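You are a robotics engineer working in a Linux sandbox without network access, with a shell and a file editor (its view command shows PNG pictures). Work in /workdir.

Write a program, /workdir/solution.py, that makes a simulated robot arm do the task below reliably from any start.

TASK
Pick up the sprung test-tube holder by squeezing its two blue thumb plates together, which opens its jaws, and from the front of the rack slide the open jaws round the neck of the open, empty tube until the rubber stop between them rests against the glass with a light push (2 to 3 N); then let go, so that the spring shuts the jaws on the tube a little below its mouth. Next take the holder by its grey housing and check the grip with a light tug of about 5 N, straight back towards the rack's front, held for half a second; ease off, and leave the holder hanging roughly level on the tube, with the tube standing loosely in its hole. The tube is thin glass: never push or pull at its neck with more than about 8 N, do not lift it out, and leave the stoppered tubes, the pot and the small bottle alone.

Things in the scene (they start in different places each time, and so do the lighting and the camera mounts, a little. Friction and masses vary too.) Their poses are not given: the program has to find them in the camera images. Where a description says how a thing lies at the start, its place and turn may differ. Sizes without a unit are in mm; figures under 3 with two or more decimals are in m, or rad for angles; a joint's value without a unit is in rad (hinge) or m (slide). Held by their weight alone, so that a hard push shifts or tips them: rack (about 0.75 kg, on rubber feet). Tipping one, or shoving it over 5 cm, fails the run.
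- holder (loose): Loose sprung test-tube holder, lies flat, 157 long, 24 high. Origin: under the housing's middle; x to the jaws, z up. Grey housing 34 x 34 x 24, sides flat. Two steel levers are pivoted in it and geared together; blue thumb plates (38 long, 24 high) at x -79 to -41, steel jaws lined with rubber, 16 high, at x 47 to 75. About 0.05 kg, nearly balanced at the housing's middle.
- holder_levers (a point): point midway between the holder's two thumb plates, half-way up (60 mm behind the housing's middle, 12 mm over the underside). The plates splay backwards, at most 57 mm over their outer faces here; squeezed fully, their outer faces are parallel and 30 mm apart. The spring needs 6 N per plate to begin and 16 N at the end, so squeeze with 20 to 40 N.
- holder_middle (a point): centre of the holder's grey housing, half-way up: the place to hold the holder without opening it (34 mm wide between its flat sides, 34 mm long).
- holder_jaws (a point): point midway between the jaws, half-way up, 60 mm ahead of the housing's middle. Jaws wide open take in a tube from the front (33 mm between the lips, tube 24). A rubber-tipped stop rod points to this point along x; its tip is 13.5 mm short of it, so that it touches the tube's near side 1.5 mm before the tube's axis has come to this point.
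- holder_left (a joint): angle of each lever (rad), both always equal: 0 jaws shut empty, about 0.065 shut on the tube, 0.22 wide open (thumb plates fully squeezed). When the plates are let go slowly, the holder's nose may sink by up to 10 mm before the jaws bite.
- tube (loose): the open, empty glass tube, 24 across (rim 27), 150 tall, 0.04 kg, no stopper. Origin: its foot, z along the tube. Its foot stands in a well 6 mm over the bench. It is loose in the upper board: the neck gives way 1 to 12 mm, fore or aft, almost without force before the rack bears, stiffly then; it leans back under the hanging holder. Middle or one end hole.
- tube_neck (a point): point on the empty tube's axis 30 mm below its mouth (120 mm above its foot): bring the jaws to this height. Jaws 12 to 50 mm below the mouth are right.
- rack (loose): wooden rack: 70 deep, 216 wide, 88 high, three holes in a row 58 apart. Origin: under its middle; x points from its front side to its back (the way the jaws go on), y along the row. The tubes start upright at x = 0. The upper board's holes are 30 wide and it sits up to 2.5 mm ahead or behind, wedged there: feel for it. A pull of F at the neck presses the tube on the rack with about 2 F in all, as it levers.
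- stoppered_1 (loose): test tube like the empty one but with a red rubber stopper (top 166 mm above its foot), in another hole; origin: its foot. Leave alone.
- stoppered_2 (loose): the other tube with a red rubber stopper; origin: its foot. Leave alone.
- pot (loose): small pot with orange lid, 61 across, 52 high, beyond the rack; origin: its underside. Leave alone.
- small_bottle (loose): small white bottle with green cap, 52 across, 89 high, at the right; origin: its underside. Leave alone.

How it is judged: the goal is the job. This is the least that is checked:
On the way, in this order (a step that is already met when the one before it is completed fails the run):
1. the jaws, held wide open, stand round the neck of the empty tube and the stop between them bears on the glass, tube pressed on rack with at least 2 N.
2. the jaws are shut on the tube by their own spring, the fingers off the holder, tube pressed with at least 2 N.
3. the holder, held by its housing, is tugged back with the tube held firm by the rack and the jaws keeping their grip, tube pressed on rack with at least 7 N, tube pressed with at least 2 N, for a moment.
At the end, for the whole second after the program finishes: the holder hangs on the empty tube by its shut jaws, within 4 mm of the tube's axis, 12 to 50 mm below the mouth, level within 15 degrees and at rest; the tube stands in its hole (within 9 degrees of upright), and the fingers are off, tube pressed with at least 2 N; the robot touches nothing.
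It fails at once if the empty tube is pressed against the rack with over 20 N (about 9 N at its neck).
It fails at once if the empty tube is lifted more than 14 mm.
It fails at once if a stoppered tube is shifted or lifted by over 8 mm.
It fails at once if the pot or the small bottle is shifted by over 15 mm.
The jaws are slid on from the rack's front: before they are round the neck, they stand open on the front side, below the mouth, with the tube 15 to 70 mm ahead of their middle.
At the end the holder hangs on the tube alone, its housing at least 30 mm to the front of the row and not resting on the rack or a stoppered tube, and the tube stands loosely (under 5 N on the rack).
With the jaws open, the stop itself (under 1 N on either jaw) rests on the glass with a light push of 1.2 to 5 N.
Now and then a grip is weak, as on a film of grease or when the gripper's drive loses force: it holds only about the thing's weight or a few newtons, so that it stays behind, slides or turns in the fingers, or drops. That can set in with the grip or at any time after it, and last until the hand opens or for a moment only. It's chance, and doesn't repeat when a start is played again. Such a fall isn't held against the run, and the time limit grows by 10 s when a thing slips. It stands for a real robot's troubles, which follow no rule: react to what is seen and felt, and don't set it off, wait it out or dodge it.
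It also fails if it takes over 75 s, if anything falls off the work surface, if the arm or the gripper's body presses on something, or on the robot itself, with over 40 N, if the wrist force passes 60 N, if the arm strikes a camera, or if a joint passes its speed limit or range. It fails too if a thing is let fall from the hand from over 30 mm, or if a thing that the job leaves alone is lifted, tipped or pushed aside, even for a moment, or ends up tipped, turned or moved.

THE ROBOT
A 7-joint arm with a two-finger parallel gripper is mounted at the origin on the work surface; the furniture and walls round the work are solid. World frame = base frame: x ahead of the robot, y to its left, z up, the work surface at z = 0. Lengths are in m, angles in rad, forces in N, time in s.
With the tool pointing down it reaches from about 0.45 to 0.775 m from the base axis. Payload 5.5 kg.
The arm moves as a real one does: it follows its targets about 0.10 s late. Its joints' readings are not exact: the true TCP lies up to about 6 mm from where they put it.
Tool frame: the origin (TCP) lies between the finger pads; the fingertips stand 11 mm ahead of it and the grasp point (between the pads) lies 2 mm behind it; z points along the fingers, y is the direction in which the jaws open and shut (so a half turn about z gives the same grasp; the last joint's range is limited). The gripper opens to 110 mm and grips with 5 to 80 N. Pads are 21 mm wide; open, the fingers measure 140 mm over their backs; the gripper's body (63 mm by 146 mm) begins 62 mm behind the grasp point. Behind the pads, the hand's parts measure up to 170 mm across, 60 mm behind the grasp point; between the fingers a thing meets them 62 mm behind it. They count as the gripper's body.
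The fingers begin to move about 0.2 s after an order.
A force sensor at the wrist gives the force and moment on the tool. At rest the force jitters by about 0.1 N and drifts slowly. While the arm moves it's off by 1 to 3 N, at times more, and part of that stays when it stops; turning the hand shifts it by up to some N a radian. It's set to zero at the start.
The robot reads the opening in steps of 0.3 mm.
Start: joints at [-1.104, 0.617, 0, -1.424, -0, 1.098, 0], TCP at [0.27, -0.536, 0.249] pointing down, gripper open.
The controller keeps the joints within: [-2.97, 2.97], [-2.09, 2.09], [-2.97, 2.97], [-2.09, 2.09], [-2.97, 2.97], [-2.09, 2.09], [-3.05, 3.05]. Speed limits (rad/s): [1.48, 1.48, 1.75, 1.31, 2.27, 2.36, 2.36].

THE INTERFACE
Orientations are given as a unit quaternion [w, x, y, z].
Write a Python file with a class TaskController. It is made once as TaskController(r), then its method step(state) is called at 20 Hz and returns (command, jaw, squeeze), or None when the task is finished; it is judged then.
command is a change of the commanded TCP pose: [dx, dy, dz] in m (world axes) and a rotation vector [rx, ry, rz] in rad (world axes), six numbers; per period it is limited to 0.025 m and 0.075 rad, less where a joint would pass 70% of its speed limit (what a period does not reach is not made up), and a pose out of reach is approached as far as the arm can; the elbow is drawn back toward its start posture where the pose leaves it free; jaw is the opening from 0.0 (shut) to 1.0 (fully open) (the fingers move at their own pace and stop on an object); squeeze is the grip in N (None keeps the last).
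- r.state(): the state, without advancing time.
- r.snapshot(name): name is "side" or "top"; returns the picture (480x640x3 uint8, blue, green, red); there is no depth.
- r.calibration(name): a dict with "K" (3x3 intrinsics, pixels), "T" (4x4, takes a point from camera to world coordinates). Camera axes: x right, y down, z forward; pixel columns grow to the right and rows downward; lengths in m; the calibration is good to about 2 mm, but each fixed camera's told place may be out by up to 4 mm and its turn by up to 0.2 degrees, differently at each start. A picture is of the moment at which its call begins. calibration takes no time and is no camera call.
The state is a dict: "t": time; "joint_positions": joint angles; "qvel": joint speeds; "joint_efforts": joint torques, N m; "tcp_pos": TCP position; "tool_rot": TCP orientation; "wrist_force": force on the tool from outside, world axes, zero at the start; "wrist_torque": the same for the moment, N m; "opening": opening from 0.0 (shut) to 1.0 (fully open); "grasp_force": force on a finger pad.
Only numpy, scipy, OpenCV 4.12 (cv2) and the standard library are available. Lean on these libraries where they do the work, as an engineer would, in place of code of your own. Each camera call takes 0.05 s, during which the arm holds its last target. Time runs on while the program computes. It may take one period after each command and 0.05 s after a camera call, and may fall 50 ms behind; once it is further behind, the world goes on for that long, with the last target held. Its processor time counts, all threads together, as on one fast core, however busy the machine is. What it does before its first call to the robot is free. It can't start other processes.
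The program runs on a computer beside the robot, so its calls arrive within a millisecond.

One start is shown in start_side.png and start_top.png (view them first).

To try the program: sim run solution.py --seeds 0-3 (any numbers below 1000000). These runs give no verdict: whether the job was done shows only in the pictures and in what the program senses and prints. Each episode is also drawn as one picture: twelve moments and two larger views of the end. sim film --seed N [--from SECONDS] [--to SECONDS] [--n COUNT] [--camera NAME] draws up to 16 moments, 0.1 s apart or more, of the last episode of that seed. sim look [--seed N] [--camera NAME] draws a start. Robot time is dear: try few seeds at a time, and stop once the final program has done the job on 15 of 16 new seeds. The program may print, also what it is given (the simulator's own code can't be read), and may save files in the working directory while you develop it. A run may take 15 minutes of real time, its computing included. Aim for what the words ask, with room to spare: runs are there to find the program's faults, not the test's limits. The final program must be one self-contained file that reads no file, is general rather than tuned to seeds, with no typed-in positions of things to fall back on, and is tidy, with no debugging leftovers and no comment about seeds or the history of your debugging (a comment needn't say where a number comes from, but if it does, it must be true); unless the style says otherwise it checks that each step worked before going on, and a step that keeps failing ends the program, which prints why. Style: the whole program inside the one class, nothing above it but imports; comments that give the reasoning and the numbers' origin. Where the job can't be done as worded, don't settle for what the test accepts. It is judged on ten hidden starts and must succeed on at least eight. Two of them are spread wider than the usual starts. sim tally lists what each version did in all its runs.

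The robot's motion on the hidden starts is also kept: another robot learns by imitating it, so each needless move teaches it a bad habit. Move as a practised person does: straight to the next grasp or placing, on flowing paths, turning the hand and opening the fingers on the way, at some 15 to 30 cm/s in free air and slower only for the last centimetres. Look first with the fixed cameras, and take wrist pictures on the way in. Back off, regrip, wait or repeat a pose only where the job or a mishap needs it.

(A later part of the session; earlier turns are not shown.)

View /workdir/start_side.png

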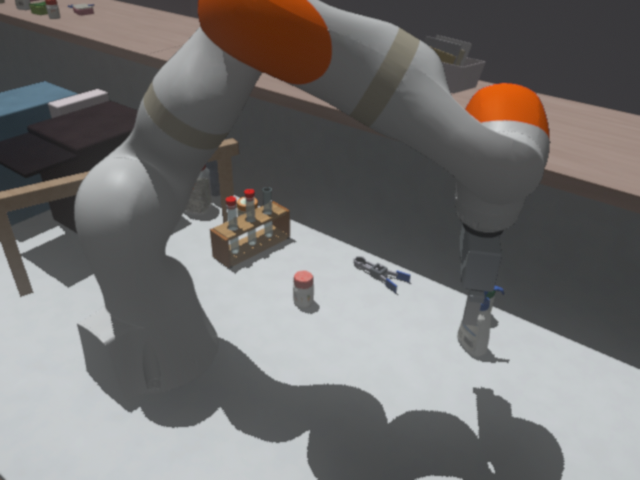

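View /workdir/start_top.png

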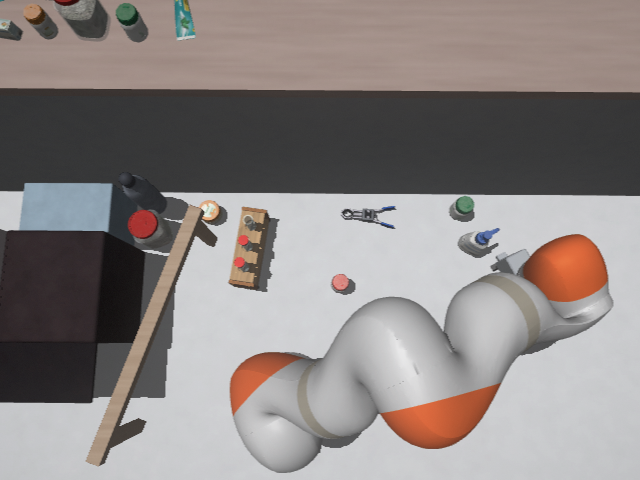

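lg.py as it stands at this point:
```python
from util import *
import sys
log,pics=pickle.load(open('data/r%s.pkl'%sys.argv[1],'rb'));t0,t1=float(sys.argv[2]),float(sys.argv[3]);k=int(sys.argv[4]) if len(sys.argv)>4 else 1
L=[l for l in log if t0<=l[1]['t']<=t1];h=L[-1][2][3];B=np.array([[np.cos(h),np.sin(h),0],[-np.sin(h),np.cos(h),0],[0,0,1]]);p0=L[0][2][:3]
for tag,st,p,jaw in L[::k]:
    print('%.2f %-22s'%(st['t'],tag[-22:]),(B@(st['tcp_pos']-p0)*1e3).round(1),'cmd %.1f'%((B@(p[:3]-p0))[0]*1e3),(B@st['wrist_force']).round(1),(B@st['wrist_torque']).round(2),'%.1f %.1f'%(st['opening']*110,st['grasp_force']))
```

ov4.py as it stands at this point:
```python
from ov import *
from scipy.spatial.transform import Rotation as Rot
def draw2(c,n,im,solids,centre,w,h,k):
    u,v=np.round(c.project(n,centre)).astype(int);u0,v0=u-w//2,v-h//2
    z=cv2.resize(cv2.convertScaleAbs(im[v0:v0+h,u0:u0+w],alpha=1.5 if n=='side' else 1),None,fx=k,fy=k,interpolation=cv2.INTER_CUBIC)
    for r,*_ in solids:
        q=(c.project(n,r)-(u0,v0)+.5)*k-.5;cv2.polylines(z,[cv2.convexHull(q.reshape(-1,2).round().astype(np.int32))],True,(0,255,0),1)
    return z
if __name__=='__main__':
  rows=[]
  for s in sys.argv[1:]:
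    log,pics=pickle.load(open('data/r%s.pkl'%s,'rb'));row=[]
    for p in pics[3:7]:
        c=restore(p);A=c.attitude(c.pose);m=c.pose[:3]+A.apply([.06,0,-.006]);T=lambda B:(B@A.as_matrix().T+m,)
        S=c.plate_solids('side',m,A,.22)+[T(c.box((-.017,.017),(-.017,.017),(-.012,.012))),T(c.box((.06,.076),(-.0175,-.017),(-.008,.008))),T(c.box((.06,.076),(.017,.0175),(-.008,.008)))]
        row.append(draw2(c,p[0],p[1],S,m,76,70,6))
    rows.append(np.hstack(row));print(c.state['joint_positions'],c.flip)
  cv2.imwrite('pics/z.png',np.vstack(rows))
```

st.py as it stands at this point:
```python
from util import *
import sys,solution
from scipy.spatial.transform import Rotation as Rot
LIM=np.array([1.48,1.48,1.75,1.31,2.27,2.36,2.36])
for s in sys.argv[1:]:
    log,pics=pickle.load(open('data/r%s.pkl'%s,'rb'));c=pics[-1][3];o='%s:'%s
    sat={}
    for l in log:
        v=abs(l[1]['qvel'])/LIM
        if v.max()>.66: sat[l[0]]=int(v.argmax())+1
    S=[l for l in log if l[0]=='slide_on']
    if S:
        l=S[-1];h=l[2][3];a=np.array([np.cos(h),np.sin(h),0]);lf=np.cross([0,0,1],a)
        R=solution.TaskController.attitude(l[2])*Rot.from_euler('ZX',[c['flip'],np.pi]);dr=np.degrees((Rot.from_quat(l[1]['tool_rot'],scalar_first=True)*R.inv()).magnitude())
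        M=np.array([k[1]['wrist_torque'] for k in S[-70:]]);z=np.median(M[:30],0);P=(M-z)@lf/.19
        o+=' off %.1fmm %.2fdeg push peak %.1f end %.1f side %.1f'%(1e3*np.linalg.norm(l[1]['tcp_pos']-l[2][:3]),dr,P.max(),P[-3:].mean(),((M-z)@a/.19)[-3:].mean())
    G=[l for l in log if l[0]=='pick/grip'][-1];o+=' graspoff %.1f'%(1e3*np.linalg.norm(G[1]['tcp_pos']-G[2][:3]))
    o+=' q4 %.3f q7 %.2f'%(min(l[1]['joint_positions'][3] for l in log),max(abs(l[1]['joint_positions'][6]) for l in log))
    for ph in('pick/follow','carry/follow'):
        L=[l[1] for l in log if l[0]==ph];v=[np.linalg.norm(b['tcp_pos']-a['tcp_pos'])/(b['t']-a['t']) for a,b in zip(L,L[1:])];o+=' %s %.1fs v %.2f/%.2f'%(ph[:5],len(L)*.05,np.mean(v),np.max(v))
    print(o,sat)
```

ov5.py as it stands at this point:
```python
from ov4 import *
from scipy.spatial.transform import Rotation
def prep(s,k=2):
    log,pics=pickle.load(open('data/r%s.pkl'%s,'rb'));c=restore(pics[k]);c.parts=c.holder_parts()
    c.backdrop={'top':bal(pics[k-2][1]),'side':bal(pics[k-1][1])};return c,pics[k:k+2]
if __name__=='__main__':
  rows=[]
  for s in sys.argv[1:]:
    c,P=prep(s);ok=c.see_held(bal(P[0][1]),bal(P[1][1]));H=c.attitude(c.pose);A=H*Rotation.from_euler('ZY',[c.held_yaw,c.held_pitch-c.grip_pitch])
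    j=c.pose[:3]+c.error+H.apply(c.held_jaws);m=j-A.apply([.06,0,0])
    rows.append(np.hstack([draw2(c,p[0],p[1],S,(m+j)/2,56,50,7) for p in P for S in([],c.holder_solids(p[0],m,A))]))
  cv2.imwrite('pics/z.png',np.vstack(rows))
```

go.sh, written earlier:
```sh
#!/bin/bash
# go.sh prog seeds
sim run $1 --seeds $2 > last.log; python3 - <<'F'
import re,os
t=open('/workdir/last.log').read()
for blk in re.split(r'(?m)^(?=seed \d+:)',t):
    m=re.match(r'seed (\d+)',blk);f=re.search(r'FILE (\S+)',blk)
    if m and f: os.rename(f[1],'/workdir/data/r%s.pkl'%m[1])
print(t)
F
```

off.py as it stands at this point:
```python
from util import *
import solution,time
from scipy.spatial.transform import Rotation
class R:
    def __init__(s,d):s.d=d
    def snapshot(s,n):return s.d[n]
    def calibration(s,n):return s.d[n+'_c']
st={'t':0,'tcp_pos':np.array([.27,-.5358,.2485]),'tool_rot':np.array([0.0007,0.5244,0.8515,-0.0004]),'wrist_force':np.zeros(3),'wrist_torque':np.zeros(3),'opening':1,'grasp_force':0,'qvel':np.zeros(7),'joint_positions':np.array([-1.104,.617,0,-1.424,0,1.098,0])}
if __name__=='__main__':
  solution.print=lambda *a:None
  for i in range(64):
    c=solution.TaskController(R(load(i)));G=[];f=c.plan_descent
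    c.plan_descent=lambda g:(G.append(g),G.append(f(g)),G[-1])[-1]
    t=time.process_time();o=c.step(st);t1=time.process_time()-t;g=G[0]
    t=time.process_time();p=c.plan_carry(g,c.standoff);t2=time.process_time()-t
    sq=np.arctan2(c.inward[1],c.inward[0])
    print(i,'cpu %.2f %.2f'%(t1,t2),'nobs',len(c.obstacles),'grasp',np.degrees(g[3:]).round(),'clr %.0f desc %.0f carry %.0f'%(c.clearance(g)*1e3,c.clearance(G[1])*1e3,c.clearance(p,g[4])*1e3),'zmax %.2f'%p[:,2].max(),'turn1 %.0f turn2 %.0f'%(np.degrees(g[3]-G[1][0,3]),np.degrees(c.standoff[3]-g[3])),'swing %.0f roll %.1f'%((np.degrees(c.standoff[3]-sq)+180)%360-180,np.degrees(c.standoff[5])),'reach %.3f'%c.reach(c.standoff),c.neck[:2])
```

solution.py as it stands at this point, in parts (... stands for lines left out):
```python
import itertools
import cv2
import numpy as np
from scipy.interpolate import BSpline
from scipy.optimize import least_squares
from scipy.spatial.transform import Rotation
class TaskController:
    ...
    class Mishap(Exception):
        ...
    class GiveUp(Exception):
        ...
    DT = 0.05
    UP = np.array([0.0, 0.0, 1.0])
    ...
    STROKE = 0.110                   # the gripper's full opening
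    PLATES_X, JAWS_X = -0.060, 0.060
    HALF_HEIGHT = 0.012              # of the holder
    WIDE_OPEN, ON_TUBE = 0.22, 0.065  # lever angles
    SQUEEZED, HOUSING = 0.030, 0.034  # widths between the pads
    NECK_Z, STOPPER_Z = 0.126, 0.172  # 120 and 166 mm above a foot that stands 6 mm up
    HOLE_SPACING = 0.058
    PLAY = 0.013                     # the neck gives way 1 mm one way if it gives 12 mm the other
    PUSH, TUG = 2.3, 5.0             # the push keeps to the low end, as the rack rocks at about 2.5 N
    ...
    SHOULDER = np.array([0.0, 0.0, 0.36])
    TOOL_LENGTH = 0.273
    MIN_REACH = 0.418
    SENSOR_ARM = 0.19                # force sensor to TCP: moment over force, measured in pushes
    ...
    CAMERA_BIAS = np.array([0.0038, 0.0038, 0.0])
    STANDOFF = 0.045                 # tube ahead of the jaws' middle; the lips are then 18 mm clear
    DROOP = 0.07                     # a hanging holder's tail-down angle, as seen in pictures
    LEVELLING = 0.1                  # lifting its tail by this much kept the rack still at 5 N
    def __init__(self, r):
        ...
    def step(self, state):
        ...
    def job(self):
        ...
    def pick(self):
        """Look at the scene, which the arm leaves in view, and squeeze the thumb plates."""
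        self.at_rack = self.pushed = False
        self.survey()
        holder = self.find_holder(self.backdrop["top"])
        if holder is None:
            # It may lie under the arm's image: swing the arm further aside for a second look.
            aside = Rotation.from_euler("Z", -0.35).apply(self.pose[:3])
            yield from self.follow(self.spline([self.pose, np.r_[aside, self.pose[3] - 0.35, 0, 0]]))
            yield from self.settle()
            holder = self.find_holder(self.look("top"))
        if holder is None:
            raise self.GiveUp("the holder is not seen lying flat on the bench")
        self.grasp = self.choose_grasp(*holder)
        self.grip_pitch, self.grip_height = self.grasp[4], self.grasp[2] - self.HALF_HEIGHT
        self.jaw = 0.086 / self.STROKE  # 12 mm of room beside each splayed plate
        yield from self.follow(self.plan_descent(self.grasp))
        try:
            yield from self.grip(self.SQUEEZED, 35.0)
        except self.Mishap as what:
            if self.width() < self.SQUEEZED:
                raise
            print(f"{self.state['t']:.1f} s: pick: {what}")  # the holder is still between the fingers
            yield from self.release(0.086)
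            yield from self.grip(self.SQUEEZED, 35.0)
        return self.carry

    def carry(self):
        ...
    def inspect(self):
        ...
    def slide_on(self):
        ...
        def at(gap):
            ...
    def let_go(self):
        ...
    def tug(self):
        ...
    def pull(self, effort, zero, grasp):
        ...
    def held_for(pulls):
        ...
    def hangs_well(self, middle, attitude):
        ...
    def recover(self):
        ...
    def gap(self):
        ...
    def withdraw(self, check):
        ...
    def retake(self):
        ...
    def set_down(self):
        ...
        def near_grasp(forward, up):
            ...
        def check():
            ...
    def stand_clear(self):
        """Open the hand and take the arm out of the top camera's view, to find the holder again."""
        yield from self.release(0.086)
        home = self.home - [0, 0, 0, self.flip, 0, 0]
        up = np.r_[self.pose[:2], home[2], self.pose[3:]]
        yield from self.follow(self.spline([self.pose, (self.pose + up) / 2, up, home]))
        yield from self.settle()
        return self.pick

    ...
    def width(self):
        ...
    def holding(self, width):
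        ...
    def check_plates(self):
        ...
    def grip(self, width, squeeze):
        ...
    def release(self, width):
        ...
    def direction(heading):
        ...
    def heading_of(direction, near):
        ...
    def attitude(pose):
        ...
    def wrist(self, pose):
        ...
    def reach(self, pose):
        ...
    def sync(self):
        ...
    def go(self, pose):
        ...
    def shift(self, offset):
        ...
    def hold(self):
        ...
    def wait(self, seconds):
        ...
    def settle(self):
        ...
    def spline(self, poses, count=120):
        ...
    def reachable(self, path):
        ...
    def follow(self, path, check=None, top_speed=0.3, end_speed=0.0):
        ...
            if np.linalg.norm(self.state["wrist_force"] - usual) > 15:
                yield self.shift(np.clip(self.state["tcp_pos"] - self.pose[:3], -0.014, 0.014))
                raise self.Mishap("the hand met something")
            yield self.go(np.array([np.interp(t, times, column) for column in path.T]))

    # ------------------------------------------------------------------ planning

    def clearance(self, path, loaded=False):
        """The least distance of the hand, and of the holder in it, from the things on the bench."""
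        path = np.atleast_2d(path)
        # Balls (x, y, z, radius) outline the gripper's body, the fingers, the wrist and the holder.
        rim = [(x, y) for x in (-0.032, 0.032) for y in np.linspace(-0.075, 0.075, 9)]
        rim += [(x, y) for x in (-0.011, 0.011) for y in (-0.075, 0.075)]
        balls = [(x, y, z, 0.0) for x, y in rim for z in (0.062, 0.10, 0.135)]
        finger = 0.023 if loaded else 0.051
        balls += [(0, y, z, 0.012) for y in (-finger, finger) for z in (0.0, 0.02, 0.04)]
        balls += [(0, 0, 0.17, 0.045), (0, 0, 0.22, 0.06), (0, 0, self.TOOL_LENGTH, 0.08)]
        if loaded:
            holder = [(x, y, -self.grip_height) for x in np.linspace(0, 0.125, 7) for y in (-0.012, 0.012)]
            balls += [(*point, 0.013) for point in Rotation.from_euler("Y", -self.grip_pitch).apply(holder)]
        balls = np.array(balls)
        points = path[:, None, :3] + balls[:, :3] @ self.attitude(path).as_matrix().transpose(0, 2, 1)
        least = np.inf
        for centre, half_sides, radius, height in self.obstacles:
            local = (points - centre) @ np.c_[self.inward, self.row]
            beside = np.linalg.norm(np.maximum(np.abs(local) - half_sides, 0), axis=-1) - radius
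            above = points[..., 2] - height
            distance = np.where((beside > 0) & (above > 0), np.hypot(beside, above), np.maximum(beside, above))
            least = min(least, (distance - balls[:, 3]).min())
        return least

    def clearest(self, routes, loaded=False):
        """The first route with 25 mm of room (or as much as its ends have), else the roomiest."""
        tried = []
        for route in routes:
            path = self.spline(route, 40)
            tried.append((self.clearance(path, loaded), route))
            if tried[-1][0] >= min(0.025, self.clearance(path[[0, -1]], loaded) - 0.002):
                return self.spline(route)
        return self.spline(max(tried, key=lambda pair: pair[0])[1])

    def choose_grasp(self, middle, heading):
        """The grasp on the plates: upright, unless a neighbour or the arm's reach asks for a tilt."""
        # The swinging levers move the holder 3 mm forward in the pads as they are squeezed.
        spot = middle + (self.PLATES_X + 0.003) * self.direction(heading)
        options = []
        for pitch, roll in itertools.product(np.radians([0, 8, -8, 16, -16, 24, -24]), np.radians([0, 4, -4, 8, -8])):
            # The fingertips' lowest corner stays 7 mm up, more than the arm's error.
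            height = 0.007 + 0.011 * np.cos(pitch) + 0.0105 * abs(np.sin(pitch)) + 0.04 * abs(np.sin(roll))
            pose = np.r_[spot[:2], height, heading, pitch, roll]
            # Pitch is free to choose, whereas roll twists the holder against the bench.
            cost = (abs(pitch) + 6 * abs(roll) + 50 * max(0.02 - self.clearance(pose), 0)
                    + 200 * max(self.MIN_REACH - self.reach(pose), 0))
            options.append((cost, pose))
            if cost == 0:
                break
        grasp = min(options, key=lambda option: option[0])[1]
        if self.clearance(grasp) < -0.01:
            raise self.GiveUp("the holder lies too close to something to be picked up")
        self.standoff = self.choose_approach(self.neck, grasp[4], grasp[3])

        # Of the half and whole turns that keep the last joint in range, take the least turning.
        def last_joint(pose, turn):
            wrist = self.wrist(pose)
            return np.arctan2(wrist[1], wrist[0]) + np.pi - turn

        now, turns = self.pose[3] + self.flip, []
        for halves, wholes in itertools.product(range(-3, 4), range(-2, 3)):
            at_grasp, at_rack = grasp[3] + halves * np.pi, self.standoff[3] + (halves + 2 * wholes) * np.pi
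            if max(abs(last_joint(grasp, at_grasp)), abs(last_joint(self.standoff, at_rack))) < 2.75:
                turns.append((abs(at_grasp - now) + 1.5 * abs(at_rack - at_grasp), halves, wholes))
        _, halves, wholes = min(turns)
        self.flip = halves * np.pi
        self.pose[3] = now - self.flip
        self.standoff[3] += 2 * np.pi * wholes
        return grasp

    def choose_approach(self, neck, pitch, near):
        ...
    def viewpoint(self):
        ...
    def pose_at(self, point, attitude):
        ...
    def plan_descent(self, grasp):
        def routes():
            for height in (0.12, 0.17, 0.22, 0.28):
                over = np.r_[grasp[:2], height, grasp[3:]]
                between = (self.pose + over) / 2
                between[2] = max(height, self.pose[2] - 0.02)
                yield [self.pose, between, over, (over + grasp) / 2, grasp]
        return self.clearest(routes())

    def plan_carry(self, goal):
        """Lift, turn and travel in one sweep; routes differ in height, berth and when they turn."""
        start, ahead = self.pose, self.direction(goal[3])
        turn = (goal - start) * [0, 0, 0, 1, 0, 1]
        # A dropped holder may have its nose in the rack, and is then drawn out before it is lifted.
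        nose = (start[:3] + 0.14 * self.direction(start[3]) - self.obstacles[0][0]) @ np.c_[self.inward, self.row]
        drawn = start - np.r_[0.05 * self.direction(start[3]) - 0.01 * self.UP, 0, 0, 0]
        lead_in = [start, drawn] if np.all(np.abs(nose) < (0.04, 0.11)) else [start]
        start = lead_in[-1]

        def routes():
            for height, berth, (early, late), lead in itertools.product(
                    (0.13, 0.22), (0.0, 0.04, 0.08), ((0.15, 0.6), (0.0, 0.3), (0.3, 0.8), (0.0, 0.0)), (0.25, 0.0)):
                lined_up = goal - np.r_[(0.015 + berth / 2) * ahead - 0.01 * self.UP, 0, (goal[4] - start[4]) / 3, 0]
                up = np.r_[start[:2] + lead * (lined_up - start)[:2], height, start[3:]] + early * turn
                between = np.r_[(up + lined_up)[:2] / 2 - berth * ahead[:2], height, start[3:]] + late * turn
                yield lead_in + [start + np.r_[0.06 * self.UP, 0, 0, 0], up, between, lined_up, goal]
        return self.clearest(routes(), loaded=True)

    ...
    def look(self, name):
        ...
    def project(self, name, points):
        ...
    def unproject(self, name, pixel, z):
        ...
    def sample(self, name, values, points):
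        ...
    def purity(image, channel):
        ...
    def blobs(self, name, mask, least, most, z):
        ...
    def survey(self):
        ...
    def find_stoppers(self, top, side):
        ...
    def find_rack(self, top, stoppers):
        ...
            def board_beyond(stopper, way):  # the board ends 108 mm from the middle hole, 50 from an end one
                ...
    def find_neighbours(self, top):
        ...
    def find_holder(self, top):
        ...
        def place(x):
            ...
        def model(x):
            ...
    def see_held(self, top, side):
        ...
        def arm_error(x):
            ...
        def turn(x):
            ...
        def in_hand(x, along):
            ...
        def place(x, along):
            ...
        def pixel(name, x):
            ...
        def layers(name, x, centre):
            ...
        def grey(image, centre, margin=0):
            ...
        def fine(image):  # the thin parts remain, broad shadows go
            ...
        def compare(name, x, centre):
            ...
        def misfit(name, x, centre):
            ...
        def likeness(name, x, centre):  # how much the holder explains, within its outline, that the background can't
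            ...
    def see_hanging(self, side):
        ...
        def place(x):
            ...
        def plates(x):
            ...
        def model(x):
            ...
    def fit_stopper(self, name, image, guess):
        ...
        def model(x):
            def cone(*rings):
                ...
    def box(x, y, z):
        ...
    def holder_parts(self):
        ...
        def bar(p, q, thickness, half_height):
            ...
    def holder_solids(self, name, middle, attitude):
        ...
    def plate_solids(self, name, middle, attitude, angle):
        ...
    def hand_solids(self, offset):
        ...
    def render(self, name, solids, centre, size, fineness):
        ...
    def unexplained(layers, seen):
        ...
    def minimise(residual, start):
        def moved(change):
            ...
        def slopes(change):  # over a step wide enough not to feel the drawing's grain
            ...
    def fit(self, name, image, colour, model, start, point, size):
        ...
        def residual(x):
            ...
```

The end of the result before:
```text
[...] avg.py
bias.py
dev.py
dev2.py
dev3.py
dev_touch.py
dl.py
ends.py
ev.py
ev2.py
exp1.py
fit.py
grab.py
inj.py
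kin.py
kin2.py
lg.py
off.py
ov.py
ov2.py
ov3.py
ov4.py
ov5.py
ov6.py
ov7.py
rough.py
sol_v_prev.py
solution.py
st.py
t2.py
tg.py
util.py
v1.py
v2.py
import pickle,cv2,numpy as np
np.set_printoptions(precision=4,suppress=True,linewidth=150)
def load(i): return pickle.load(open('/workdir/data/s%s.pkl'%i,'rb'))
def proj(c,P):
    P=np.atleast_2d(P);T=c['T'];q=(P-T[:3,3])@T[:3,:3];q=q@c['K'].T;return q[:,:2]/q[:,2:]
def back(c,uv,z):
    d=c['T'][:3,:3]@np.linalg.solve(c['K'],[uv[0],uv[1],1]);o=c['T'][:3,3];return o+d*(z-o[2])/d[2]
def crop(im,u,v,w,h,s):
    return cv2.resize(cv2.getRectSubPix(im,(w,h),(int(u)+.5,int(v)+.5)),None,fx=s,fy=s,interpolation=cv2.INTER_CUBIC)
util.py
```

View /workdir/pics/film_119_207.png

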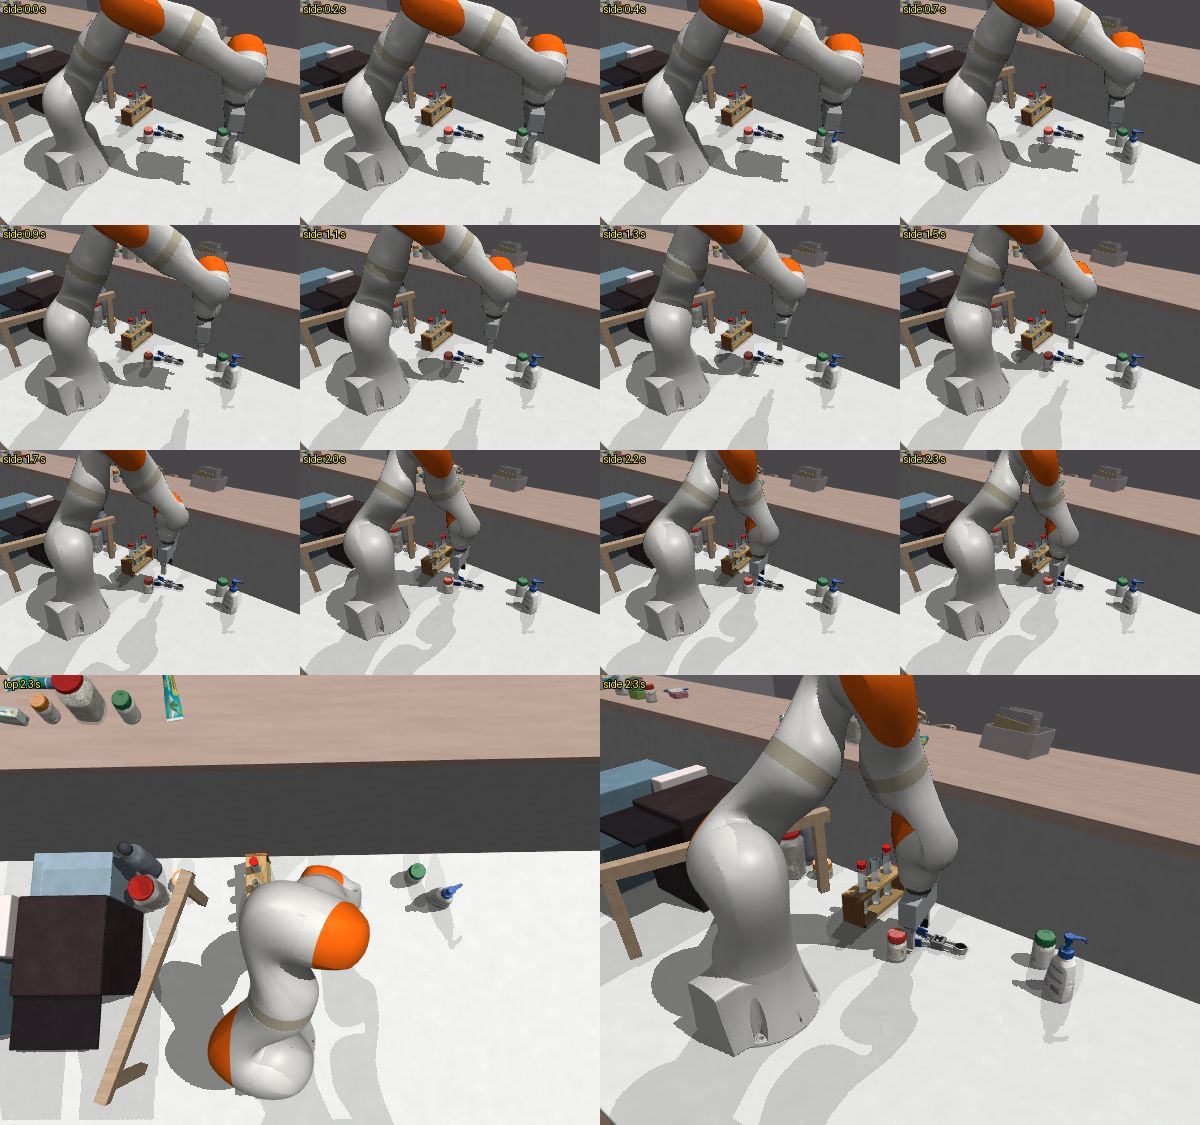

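```bash
cd /workdir && cat grab.py; ./go.sh dev.py 207-207; python3 lg.py 207 1.8 2.4 1
```

```text
import numpy as np, cv2, pickle, os, time
class TaskController:
    def __init__(s,r):
        d={}
        for n in('side','top'):
            d[n]=r.snapshot(n); d[n+'_c']=r.calibration(n)
        d['side2']=r.snapshot('side'); d['top2']=r.snapshot('top')
        f='/workdir/data/g_%d_%d.pkl'%(os.getpid(),time.time_ns()%100000)
        pickle.dump(d,open(f,'wb'))
        print('FILE',f)
    def step(s,st): return None
seed 207: stopped at 2.31 s: the force at the wrist passed 60 N (2.31 s, 0.05 s of it while the program computed)
  peaks (forces smoothed over 0.04 s; joint_speed as a share of its limit): {'wrist_N': 66.81, 'joint_speed': 0.49}
  printed:
    FILE /workdir/data/e_3757.pkl
seed 207 drawn, picture: /workdir/pics/film_120_207.png
1 run

1.80 pick/follow            [ 21.9 -12.2  30.9] cmd 0.0 [-0.6  0.3  1.6] [ 0.03  0.04 -0.  ] 86.1 0.0
1.85 pick/follow            [13.3 -7.2 20.4] cmd -4.1 [0.8 1.3 0.3] [0.04 0.07 0.  ] 86.1 0.0
1.90 pick/follow            [ 5.9 -2.9  9.2] cmd -6.5 [-1.8  1.6  0. ] [ 0.05  0.11 -0.  ] 86.1 0.0
1.95 pick/follow            [ 0.2  0.3 -2.3] cmd -7.8 [-2.1  0.5  0.4] [ 0.07  0.1  -0.  ] 86.1 0.0
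2.00 pick/follow            [ -3.7   2.5 -13.6] cmd -8.4 [-2.  -0.5 -0.6] [ 0.04  0.1  -0.01] 86.1 0.0
2.05 pick/follow            [ -6.2   3.7 -24.4] cmd -8.7 [-1.7  0.4  0.1] [ 0.02  0.06 -0.  ] 86.1 0.0
2.10 pick/follow            [ -7.6   4.5 -34.1] cmd -8.8 [ 1.3 -0.8  0.4] [0.01 0.03 0.  ] 86.1 0.0
```

```bash
cd /workdir && export OMP_NUM_THREADS=1 OPENBLAS_NUM_THREADS=1; cat > c207.py <<'F'
from ov4 import *
from off import st,R
log,pics=pickle.load(open('data/r207.pkl','rb'))
d={'top':pics[0][1],'side':pics[1][1]}
for n in('top','side'):
    cam=pics[0][3]['cameras'][n];d[n+'_c']={'K':cam['K'].copy(),'T':cam['T'].copy()}
# undo the corrections made in place
print(pics[0][3]['cameras'] is pics[1][3]['cameras'])
c=solution.TaskController(R(d));c.CAMERA_BIAS=np.zeros(3);c.step(st)
print(c.grasp,np.degrees(c.grasp[3:]),c.clearance(c.grasp));[print(o) for o in c.obstacles]
print(log[-1][1]['tcp_pos'],log[-1][2],log[-1][1]['t'])
m,h=c.find_holder(c.backdrop['top']);print(m,h)
A=Rot.from_euler('Z',h);an=np.linspace(0,6.28,20);S=c.plate_solids('top',m,A,0)
for o in c.obstacles[4:]: S.append((np.array([[o[0]*[1,1,0]+[o[2]*np.cos(a),o[2]*np.sin(a),z] for a in an] for z in(0,o[3])]),))
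cv2.imwrite('pics/z.png',np.vstack([np.hstack([draw2(c,n,d[n],s,c.grasp[:3],100,80,7) for s in([],S)]) for n in('top','side')]))
F
python3 c207.py
```

View /workdir/pics/z.png

```text
False
[ 0.3919 -0.1482  0.018  -1.3528  0.      0.    ] [-77.5079   0.       0.    ] 0.000999999999999987
(array([0.4525, 0.0429, 0.172 ]), (0.035, 0.108), 0.0, 0.088)
(array([0.4525, 0.0429, 0.172 ]), (0, 0), 0.0135, 0.156)
(array([0.5105, 0.0458, 0.172 ]), (0, 0), 0.0135, 0.172)
(array([0.3945, 0.04  , 0.172 ]), (0, 0), 0.0135, 0.172)
(array([ 0.4951, -0.4458,  0.085 ]), (0, 0), 0.026, 0.089)
(array([ 0.3015, -0.1445,  0.075 ]), (0, 0), 0.025, 0.079)
(array([ 0.4189, -0.522 ,  0.15  ]), (0, 0), 0.03, 0.17)
(array([ 0.4189, -0.522 ,  0.15  ]), (0, 0), 0.04, 0.115)
[ 0.3916 -0.1496  0.0553] [ 0.3919 -0.1483  0.0331 -1.3527  0.      0.    ] 2.1
[ 0.4043 -0.2038  0.012 ] -1.352767649100534
```

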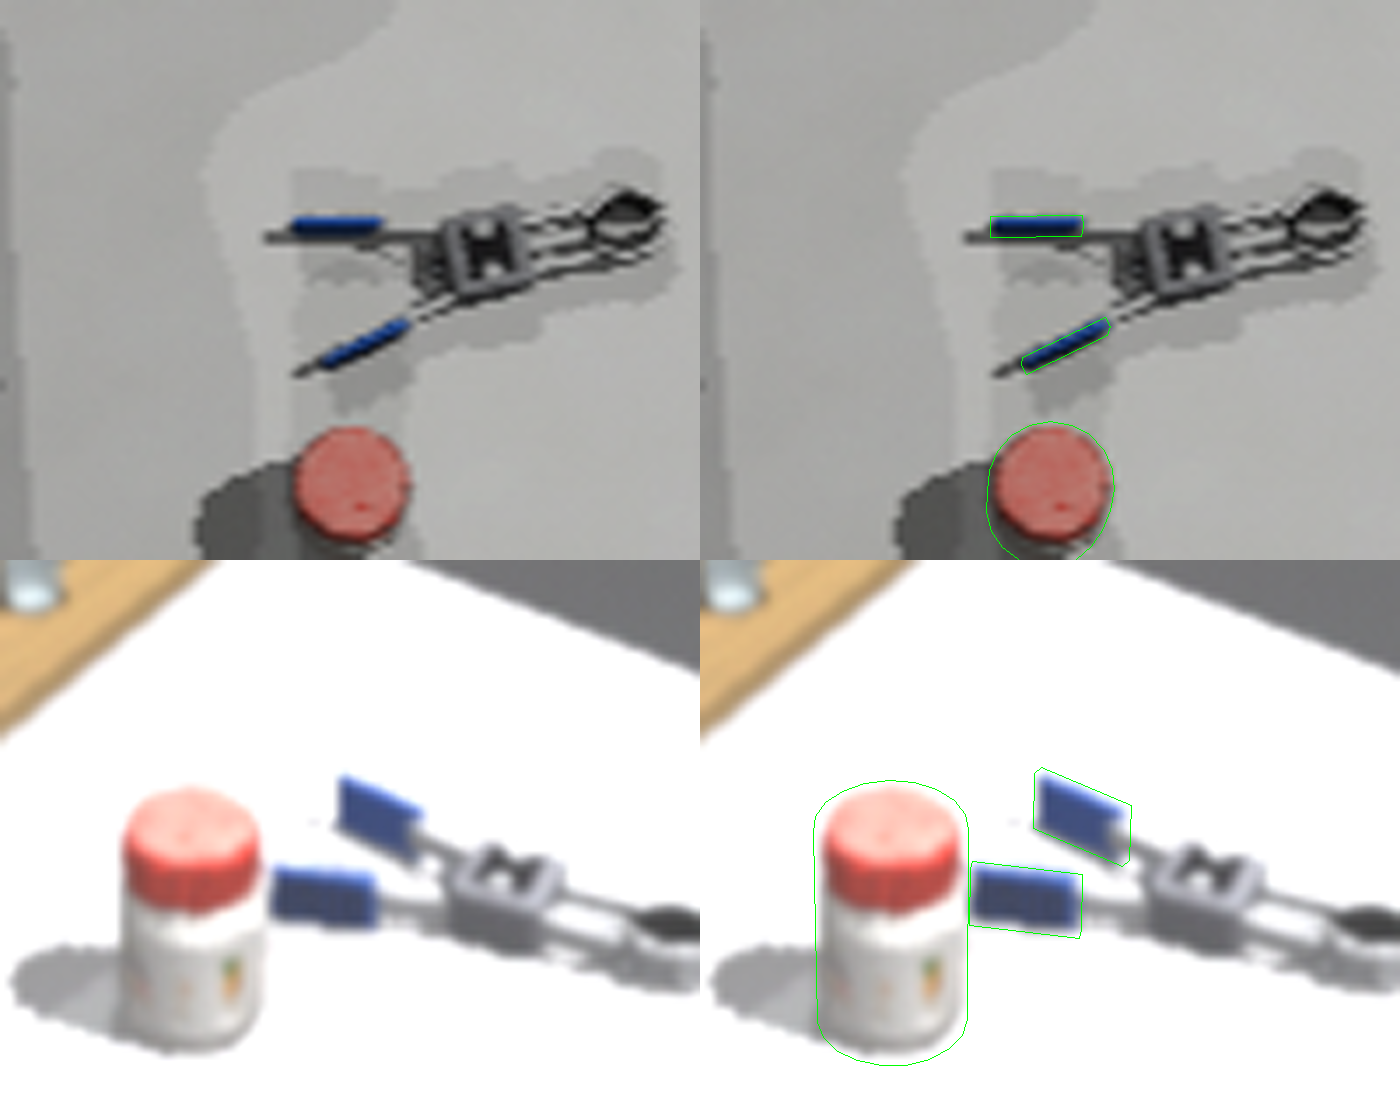

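```bash
cd /workdir && cat > dev_c.py <<'F'
import sys; sys.path.insert(0,'/workdir')
import solution,numpy as np
class TaskController(solution.TaskController):
    def step(s,st):
        if st['t']>2.05: print(round(st['t'],2),(st['tcp_pos']*1e3).round(1),st['wrist_force'].round(1),st['wrist_torque'].round(2),st['joint_efforts'].round(1))
        return super().step(st)
F
sim run dev_c.py --seeds 207-207; python3 - <<'F'
import cv2,glob,os,numpy as np
f=max(glob.glob('/workdir/pics/film_*_207.png'),key=os.path.getmtime);im=cv2.imread(f)
a=cv2.resize(im[870:980,860:980],None,fx=6,fy=6,interpolation=cv2.INTER_CUBIC)
f=max(glob.glob('/workdir/pics/film_*_201.png'),key=os.path.getmtime);im=cv2.imread(f)
b=cv2.resize(im[770:880,810:930],None,fx=6,fy=6,interpolation=cv2.INTER_CUBIC)
cv2.imwrite('/workdir/pics/z.png',np.hstack([a,b]))
F
```

View /workdir/pics/z.png

```text
seed 207: stopped at 2.31 s: the force at the wrist passed 60 N (2.31 s, 0.05 s of it while the program computed)
  peaks (forces smoothed over 0.04 s; joint_speed as a share of its limit): {'wrist_N': 66.81, 'joint_speed': 0.49}
  printed:
    2.1 [ 391.6 -149.6   55.3] [-0.5 -1.4  0.4] [ 0.04 -0.    0.  ] [ -5.3 -56.6  -0.7  12.3  -0.4   0.5  -0.3]
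    2.15 [ 391.8 -148.8   46.5] [-0.2 -1.5  1.3] [ 0.01  0.   -0.  ] [ -3.  -57.9  -0.5  11.5  -0.3   0.5  -0.2]
    2.2 [ 391.8 -148.4   39. ] [-0.4  0.2  0.1] [-0.  0. -0.] [ -1.8 -58.6  -0.3  10.8  -0.2   0.5  -0.1]
    2.25 [ 391.8 -148.3   32.6] [-0.2  0.1 -1.1] [-0.  0.  0.] [ -0.8 -59.1  -0.3  10.3  -0.2   0.4  -0.1]
    2.3 [ 391.8 -148.2   27.5] [ -1.3   3.5 133.3] [-0.47  9.48 -0.25] [ -1.4 -34.7   0.2   5.3   0.4  -5.8  -0.1]
seed 207 drawn, picture: /workdir/pics/film_121_207.png
1 run
```

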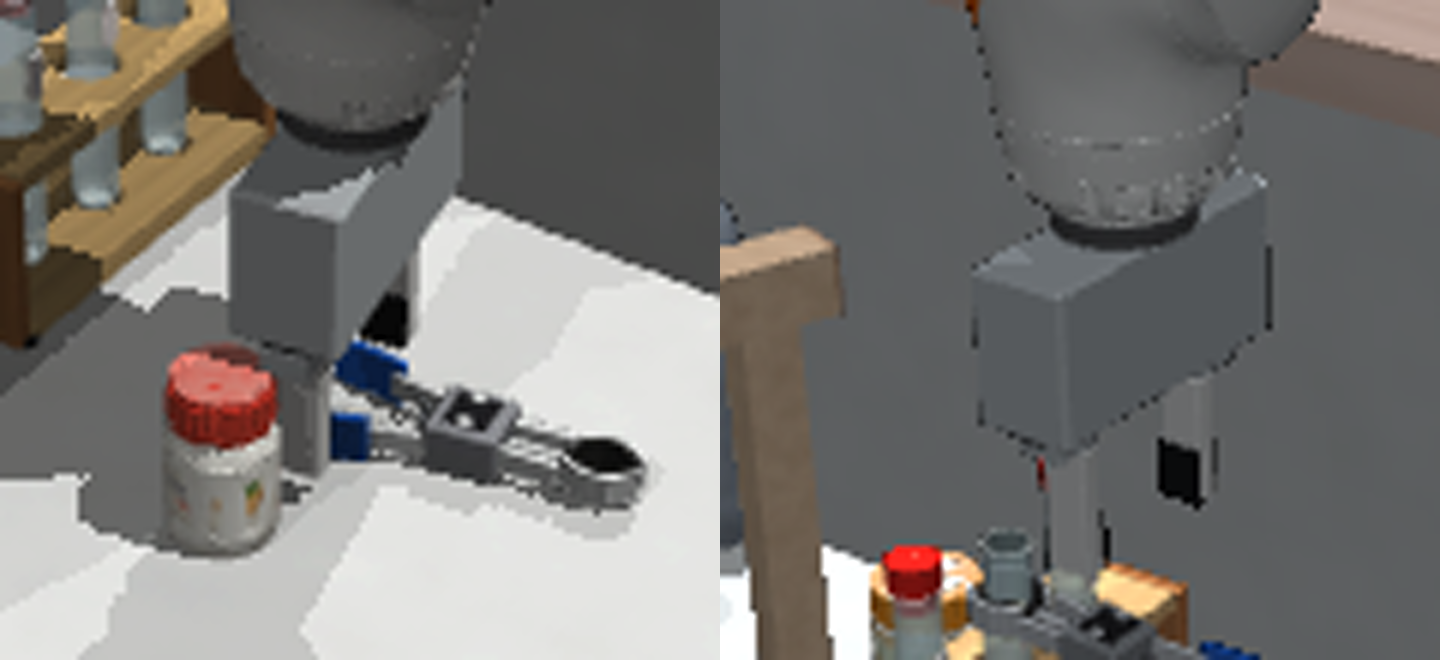

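```bash
cd /workdir && export OMP_NUM_THREADS=1 OPENBLAS_NUM_THREADS=1; cat >> c207.py <<'F'
import glob,os
f=max(glob.glob('/workdir/pics/film_*_207.png'),key=os.path.getmtime);im=cv2.resize(cv2.imread(f)[675:1125,600:1200],(640,480),interpolation=cv2.INTER_CUBIC)
c.cameras['side']['T'][:3,3]-=0
c.pose=np.r_[.3918,-.1482,.027,c.grasp[3:]];c.state=dict(c.state,opening=86/110)
print(pics[0][3]['cameras']['side']['T'][:3,3],c.cameras['side']['T'][:3,3])
a=draw2(c,'side',im/1.5,c.hand_solids(np.zeros(3))+S[3:4],c.pose[:3]+[-.04,0,.05],90,100,7)
out=[a]
from ov5 import prep
for s in(103,101):
    c2,P=prep(s);c2.see_held(bal(P[0][1]),bal(P[1][1]));out.append(draw2(c2,'side',P[1][1],c2.hand_solids(c2.error),c2.pose[:3]+[0,-.03,.05],80,100,7))
cv2.imwrite('pics/z.png',np.hstack(out))
F
python3 c207.py | tail -1
```

View /workdir/pics/z.png

```text
[-0.4976 -0.7423  0.8295] [-0.4976 -0.7423  0.8295]
```

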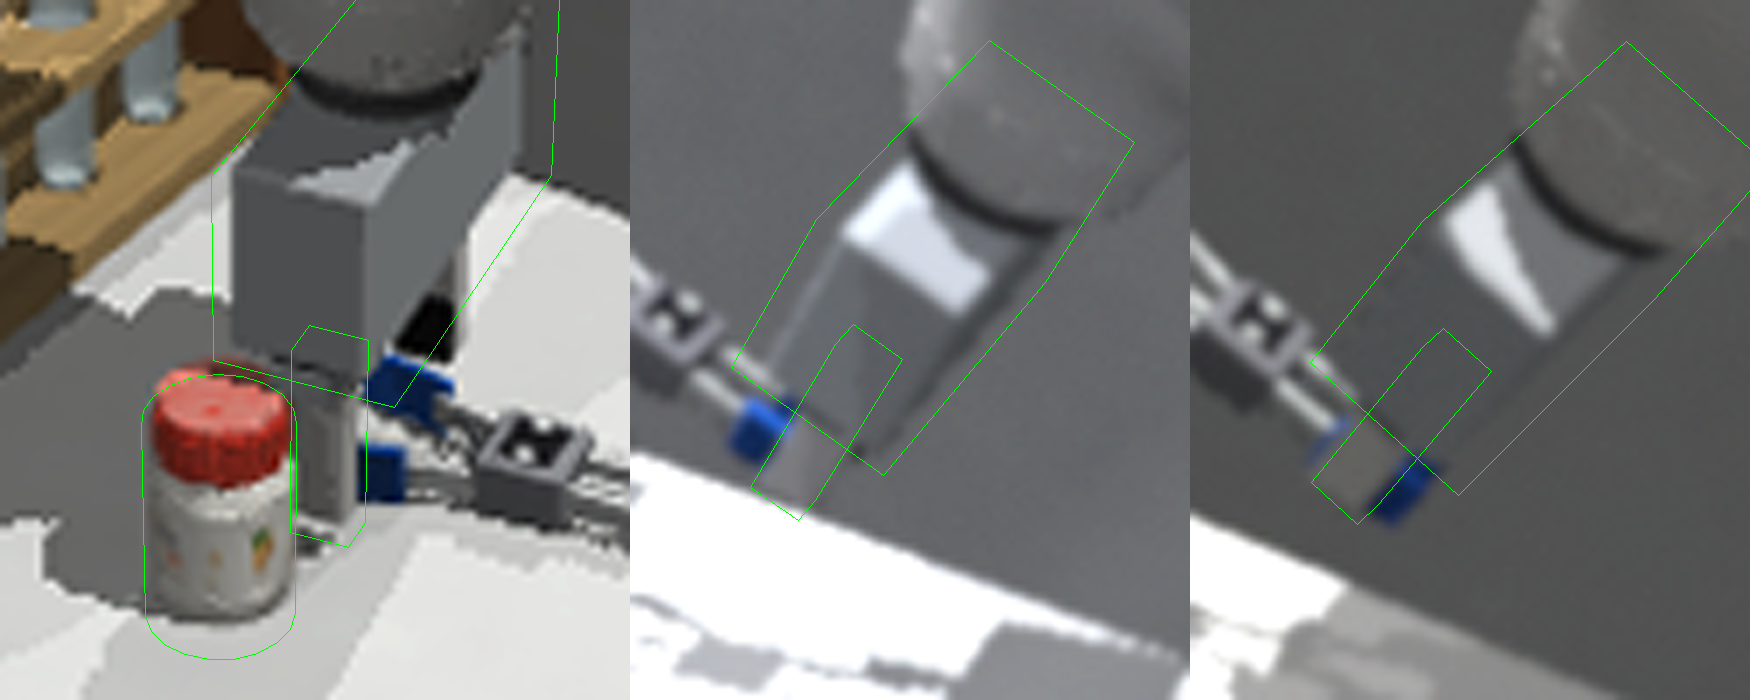

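```bash
cd /workdir && cat > probe.py <<'F'
import sys; sys.path.insert(0,'/workdir')
import solution,numpy as np
class TaskController(solution.TaskController):
    def touch(s,name,d,v=.004,n=120):
        yield from s.wait(.4);z=s.state['wrist_force'];m=s.state['wrist_torque']
        for i in range(n):
            if np.linalg.norm(s.state['wrist_force']-z)>2.0:break
            yield s.shift(np.array(d)*v*.05)
        print(name,i,(s.state['tcp_pos']*1e3).round(1),(s.state['wrist_force']-z).round(1),(s.state['wrist_torque']-m).round(2))
        yield s.shift(-np.array(d)*.003)
    def to(s,*p):
        yield from s.follow(s.spline([s.pose]+[np.array(q,float) for q in p]));yield from s.settle()
    def pick(s):
        s.survey();s.jaw=0
        print(s.pose)
        h=s.heading_of([.3015,-.1445],s.pose[3])
        if abs(h-s.pose[3])>1.6: s.flip=np.pi*np.sign(s.pose[3]-h);s.pose[3]-=s.flip
        h=s.heading_of([.3015,-.1445],s.pose[3]);p=.4
        yield from s.to([.27,-.4,.25,h,p,0],[.25,-.255,.2,h-.35,p,0],[.25,-.255,.022,h-.35,p,0])
        yield from s.touch('bench',[0,0,-1])
        yield from s.to([.25,-.255,.16,h,p,0],[.295,-.1415,.16,h,p,0],[.295,-.1415,.11,h,p,0])
        yield from s.touch('jar',[0,0,-1],n=150)
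        s.jaw=86/110
        yield from s.to([.3,-.15,.16,h,p,0],[.3918,-.1482,.16,-1.3528,0,0],[.3918,-.1482,.033,-1.3528,0,0])
        yield from s.touch('86',[0,0,-1])
        s.jaw=72/110;yield from s.wait(.4)
        yield from s.touch('72',[0,0,-1],n=70)
F
sim run probe.py --seeds 207-207
```

```text
seed 207: ran (17.65 s)
  peaks (forces smoothed over 0.04 s; joint_speed as a share of its limit): {'wrist_N': 5.8, 'joint_speed': 0.41}
  printed:
    [ 0.27002008 -0.53581691  0.24851099  2.03759007  0.          0.        ]
    bench 44 [ 250.  -255.    13.6] [ 0.2 -0.   2.8] [0.14 0.13 0.01]
    jar 87 [ 295.  -141.5   93. ] [ 0.5 -0.4  4.7] [ 0.12  0.26 -0.01]
    86 21 [ 391.8 -148.2   29.2] [-0.4  0.   5. ] [-0.03  0.33 -0.01]
    72 17 [ 391.8 -148.2   28.8] [ 0.  -0.3  2.2] [-0.02  0.16  0.  ]
seed 207 drawn, picture: /workdir/pics/film_122_207.png
1 run
```

```bash
cd /workdir && python3 - <<'F'
s=open('probe.py').read()
s=s[:s.index("        print(s.pose)")]+'''        s.flip=np.pi;s.pose[3]-=np.pi;s.jaw=50/110
        a=s.direction(-1.3528);l=np.cross(s.UP,a);J=np.array([.3015,-.1445,0])
        def at(ahead,left,z): return np.r_[J+ahead*a+left*l+z*s.UP,-1.3528,0,0]
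        yield from s.to(at(.0,.095,.2),at(.0,.095,.1))
        s.jaw=86/110
        # sideways against the jar, fingertips just over the plates: carriage width, then body
        for name,p,d,w in (('side86',at(0,.103,.037),-l,86),):
            pass
        for name,ahead,left,w in (('a45',.047,.087,86),('a35',.033,.087,86),('w60',.015,.087,60)):
            s.jaw=w/110
            yield from s.to(at(ahead,left,.06),at(ahead,left,.042)) if name=='a45' else s.to(at(ahead,left,.036))
            if name=='a45': yield from s.to(at(ahead,left,.032))
            yield from s.touch(name,[0,0,-1],n=45)
            yield from s.to(at(ahead,left,.036))
'''
open('probe2.py','w').write(s)
F
sim run probe2.py --seeds 207-207
```

```text
seed 207: ran (13.25 s)
  peaks (forces smoothed over 0.04 s; joint_speed as a share of its limit): {'wrist_N': 3.09, 'joint_speed': 0.49}
  printed:
    a45 44 [ 396.6 -171.6   23.4] [-0.3  0.   0.2] [ 0.    0.02 -0.  ]
    a35 44 [ 393.6 -157.9   27.4] [ 0.4  0.5 -0. ] [ 0.01 -0.    0.  ]
    w60 15 [ 389.7 -140.3   33.4] [-0.   0.9  2.7] [ 0.13 -0.1   0.01]
seed 207 drawn, picture: /workdir/pics/film_123_207.png
1 run
```

```bash
cd /workdir && export OMP_NUM_THREADS=1 OPENBLAS_NUM_THREADS=1; python3 - <<'F'
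s=open('solution.py').read()
def rep(a,b):
    global s
    assert s.count(a)==1,a
    s=s.replace(a,b)
rep('''        rim = [(x, y) for x in (-0.032, 0.032) for y in np.linspace(-0.075, 0.075, 9)]
        rim += [(x, y) for x in (-0.011, 0.011) for y in (-0.075, 0.075)]
        balls = [(x, y, z, 0.0) for x, y in rim for z in (0.062, 0.10, 0.135)]
        finger = 0.023 if loaded else 0.051
        balls += [(0, y, z, 0.012) for y in (-finger, finger) for z in (0.0, 0.02, 0.04)]
''','''        rim = [(x, y) for x in (-0.032, 0.032) for y in np.linspace(-0.073, 0.073, 9)]
        rim += [(x, y) for x in (-0.011, 0.011) for y in (-0.073, 0.073)]
        balls = [(x, y, z, 0.0) for x, y in rim for z in (0.064, 0.10, 0.135)]
        # A finger is 15 mm thick. From 50 mm behind the TCP on, as found by touch, it is 30 mm square.
        half = (self.SQUEEZED if loaded else self.opening) / 2
        for across, thickness, z in ((0.0105, 0.015, -0.011), (0.0105, 0.015, 0.02), (0.015, 0.03, 0.05)):
            balls += [(x, side * (half + thickness), z, 0.0) for x in (-across, 0, across) for side in (-1, 1)]
''')
rep('''        for pitch, roll in itertools.product(np.radians([0, 8, -8, 16, -16, 24, -24]), np.radians([0, 4, -4, 8, -8])):
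''','''        # The two openings leave 12 and 8 mm of room beside each splayed plate.
        for self.opening, pitch, roll in itertools.product(
                (0.086, 0.078), np.radians([0, 8, -8, 16, -16, 24, -24]), np.radians([0, 4, -4, 8, -8])):
''')
rep('''            # Pitch is free to choose, whereas roll twists the holder against the bench.
            cost = (abs(pitch) + 6 * abs(roll) + 50 * max(0.02 - self.clearance(pose), 0)
                    + 200 * max(self.MIN_REACH - self.reach(pose), 0))
            options.append((cost, pose))
            if cost == 0:
                break
        grasp = min(options, key=lambda option: option[0])[1]
        if self.clearance(grasp) < -0.01:
''','''            # Pitch is cheap, whereas roll twists the holder against the bench. Room matters most:
            # the arm is too stiff and too late to be stopped once it has struck something.
            cost = (abs(pitch) + 6 * abs(roll) + 100 * (0.086 - opening)
                    + (max(0.016 - self.clearance(pose, opening), 0) / 0.006) ** 2
                    + 400 * max(self.MIN_REACH - self.reach(pose), 0))
            options.append((cost, pose, opening))
            if cost == 0:
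                break
        _, grasp, self.opening = min(options, key=lambda option: option[0])
        if self.clearance(grasp, self.opening) < 0:
''')
rep("for self.opening, pitch","for opening, pitch")
rep("def clearance(self, path, loaded=False):","def clearance(self, path, opening):")
rep('''        half = (self.SQUEEZED if loaded else self.opening) / 2
''','')
rep("side * (half + thickness)","side * (opening / 2 + thickness)")
rep("        if loaded:\n            holder","        if opening == self.SQUEEZED:\n            holder")
rep("def clearest(self, routes, loaded=False):","def clearest(self, routes, opening):")
rep("self.clearance(path, loaded)","self.clearance(path, opening)")
rep("self.clearance(path[[0, -1]], loaded)","self.clearance(path[[0, -1]], opening)")
rep("self.clearest(routes())","self.clearest(routes(), self.opening)")
rep("self.clearest(routes(), loaded=True)","self.clearest(routes(), self.SQUEEZED)")
rep("self.jaw = 0.086 / self.STROKE  # 12 mm of room beside each splayed plate","self.jaw = self.opening / self.STROKE")
s=s.replace("self.release(0.086)","self.release(self.opening)")
open('solution.py','w').write(s)
F
python3 - <<'F'
import pickle
log,pics=pickle.load(open('/workdir/data/r207.pkl','rb'))
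d={'top':pics[0][1],'side':pics[1][1]}
for n in('top','side'):
    cam=pics[0][3]['cameras'][n];T=cam['T'].copy();T[:2,3]+=.0038;d[n+'_c']={'K':cam['K'].copy(),'T':T}
pickle.dump(d,open('/workdir/data/s207.pkl','wb'))
F
cat > off2.py <<'F'
from off import *
for i in list(range(64))+[207]:
    c=solution.TaskController(R(load(i)));G=[];f=c.plan_descent
    c.plan_descent=lambda g:(G.append(f(g)),G[-1])[-1]
    t=time.process_time();o=c.step(st);t1=time.process_time()-t;g=c.grasp
    c.pose=g.copy();p=c.plan_carry(c.viewpoint())
    cl=[1e3*c.clearance(*a) for a in((g,c.opening),(G[0],c.opening),(p,c.SQUEEZED))]
    if min(cl)<20 or g[4] or g[5]:print(i,'cpu %.2f'%t1,g[:2],np.degrees(g[3:]).round(),c.opening,'clr %.0f desc %.0f carry %.0f'%tuple(cl),'reach %.3f'%c.reach(g))
F
python3 off2.py
```

```text
7 cpu 0.21 [ 0.4142 -0.1367] [85. 24.  0.] 0.086 clr 15 desc 15 carry 18 reach 0.434
11 cpu 0.20 [ 0.5006 -0.3494] [128.   0.   0.] 0.086 clr 15 desc 15 carry 15 reach 0.614
15 cpu 0.13 [ 0.3686 -0.2032] [-10.   0.   0.] 0.086 clr 17 desc 17 carry 17 reach 0.427
23 cpu 0.16 [ 0.4292 -0.1284] [-31.   0.   0.] 0.086 clr 19 desc 19 carry 19 reach 0.453
35 cpu 0.19 [ 0.4591 -0.4147] [125.  16.   0.] 0.086 clr 15 desc 15 carry 15 reach 0.551
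39 cpu 0.22 [ 0.3851 -0.2176] [-117.   16.    0.] 0.086 clr 14 desc 14 carry 14 reach 0.458
57 cpu 0.22 [ 0.5258 -0.3352] [159.  24.   0.] 0.086 clr 11 desc 10 carry 11 reach 0.523
58 cpu 0.17 [ 0.4749 -0.3889] [68.  0.  0.] 0.086 clr 17 desc 17 carry 17 reach 0.618
60 cpu 0.17 [ 0.4362 -0.3858] [143.   0.   0.] 0.086 clr 16 desc 16 carry 16 reach 0.586
207 cpu 0.16 [ 0.3919 -0.1482] [-78.  24.   0.] 0.078 clr 10 desc 9 carry 14 reach 0.497
```

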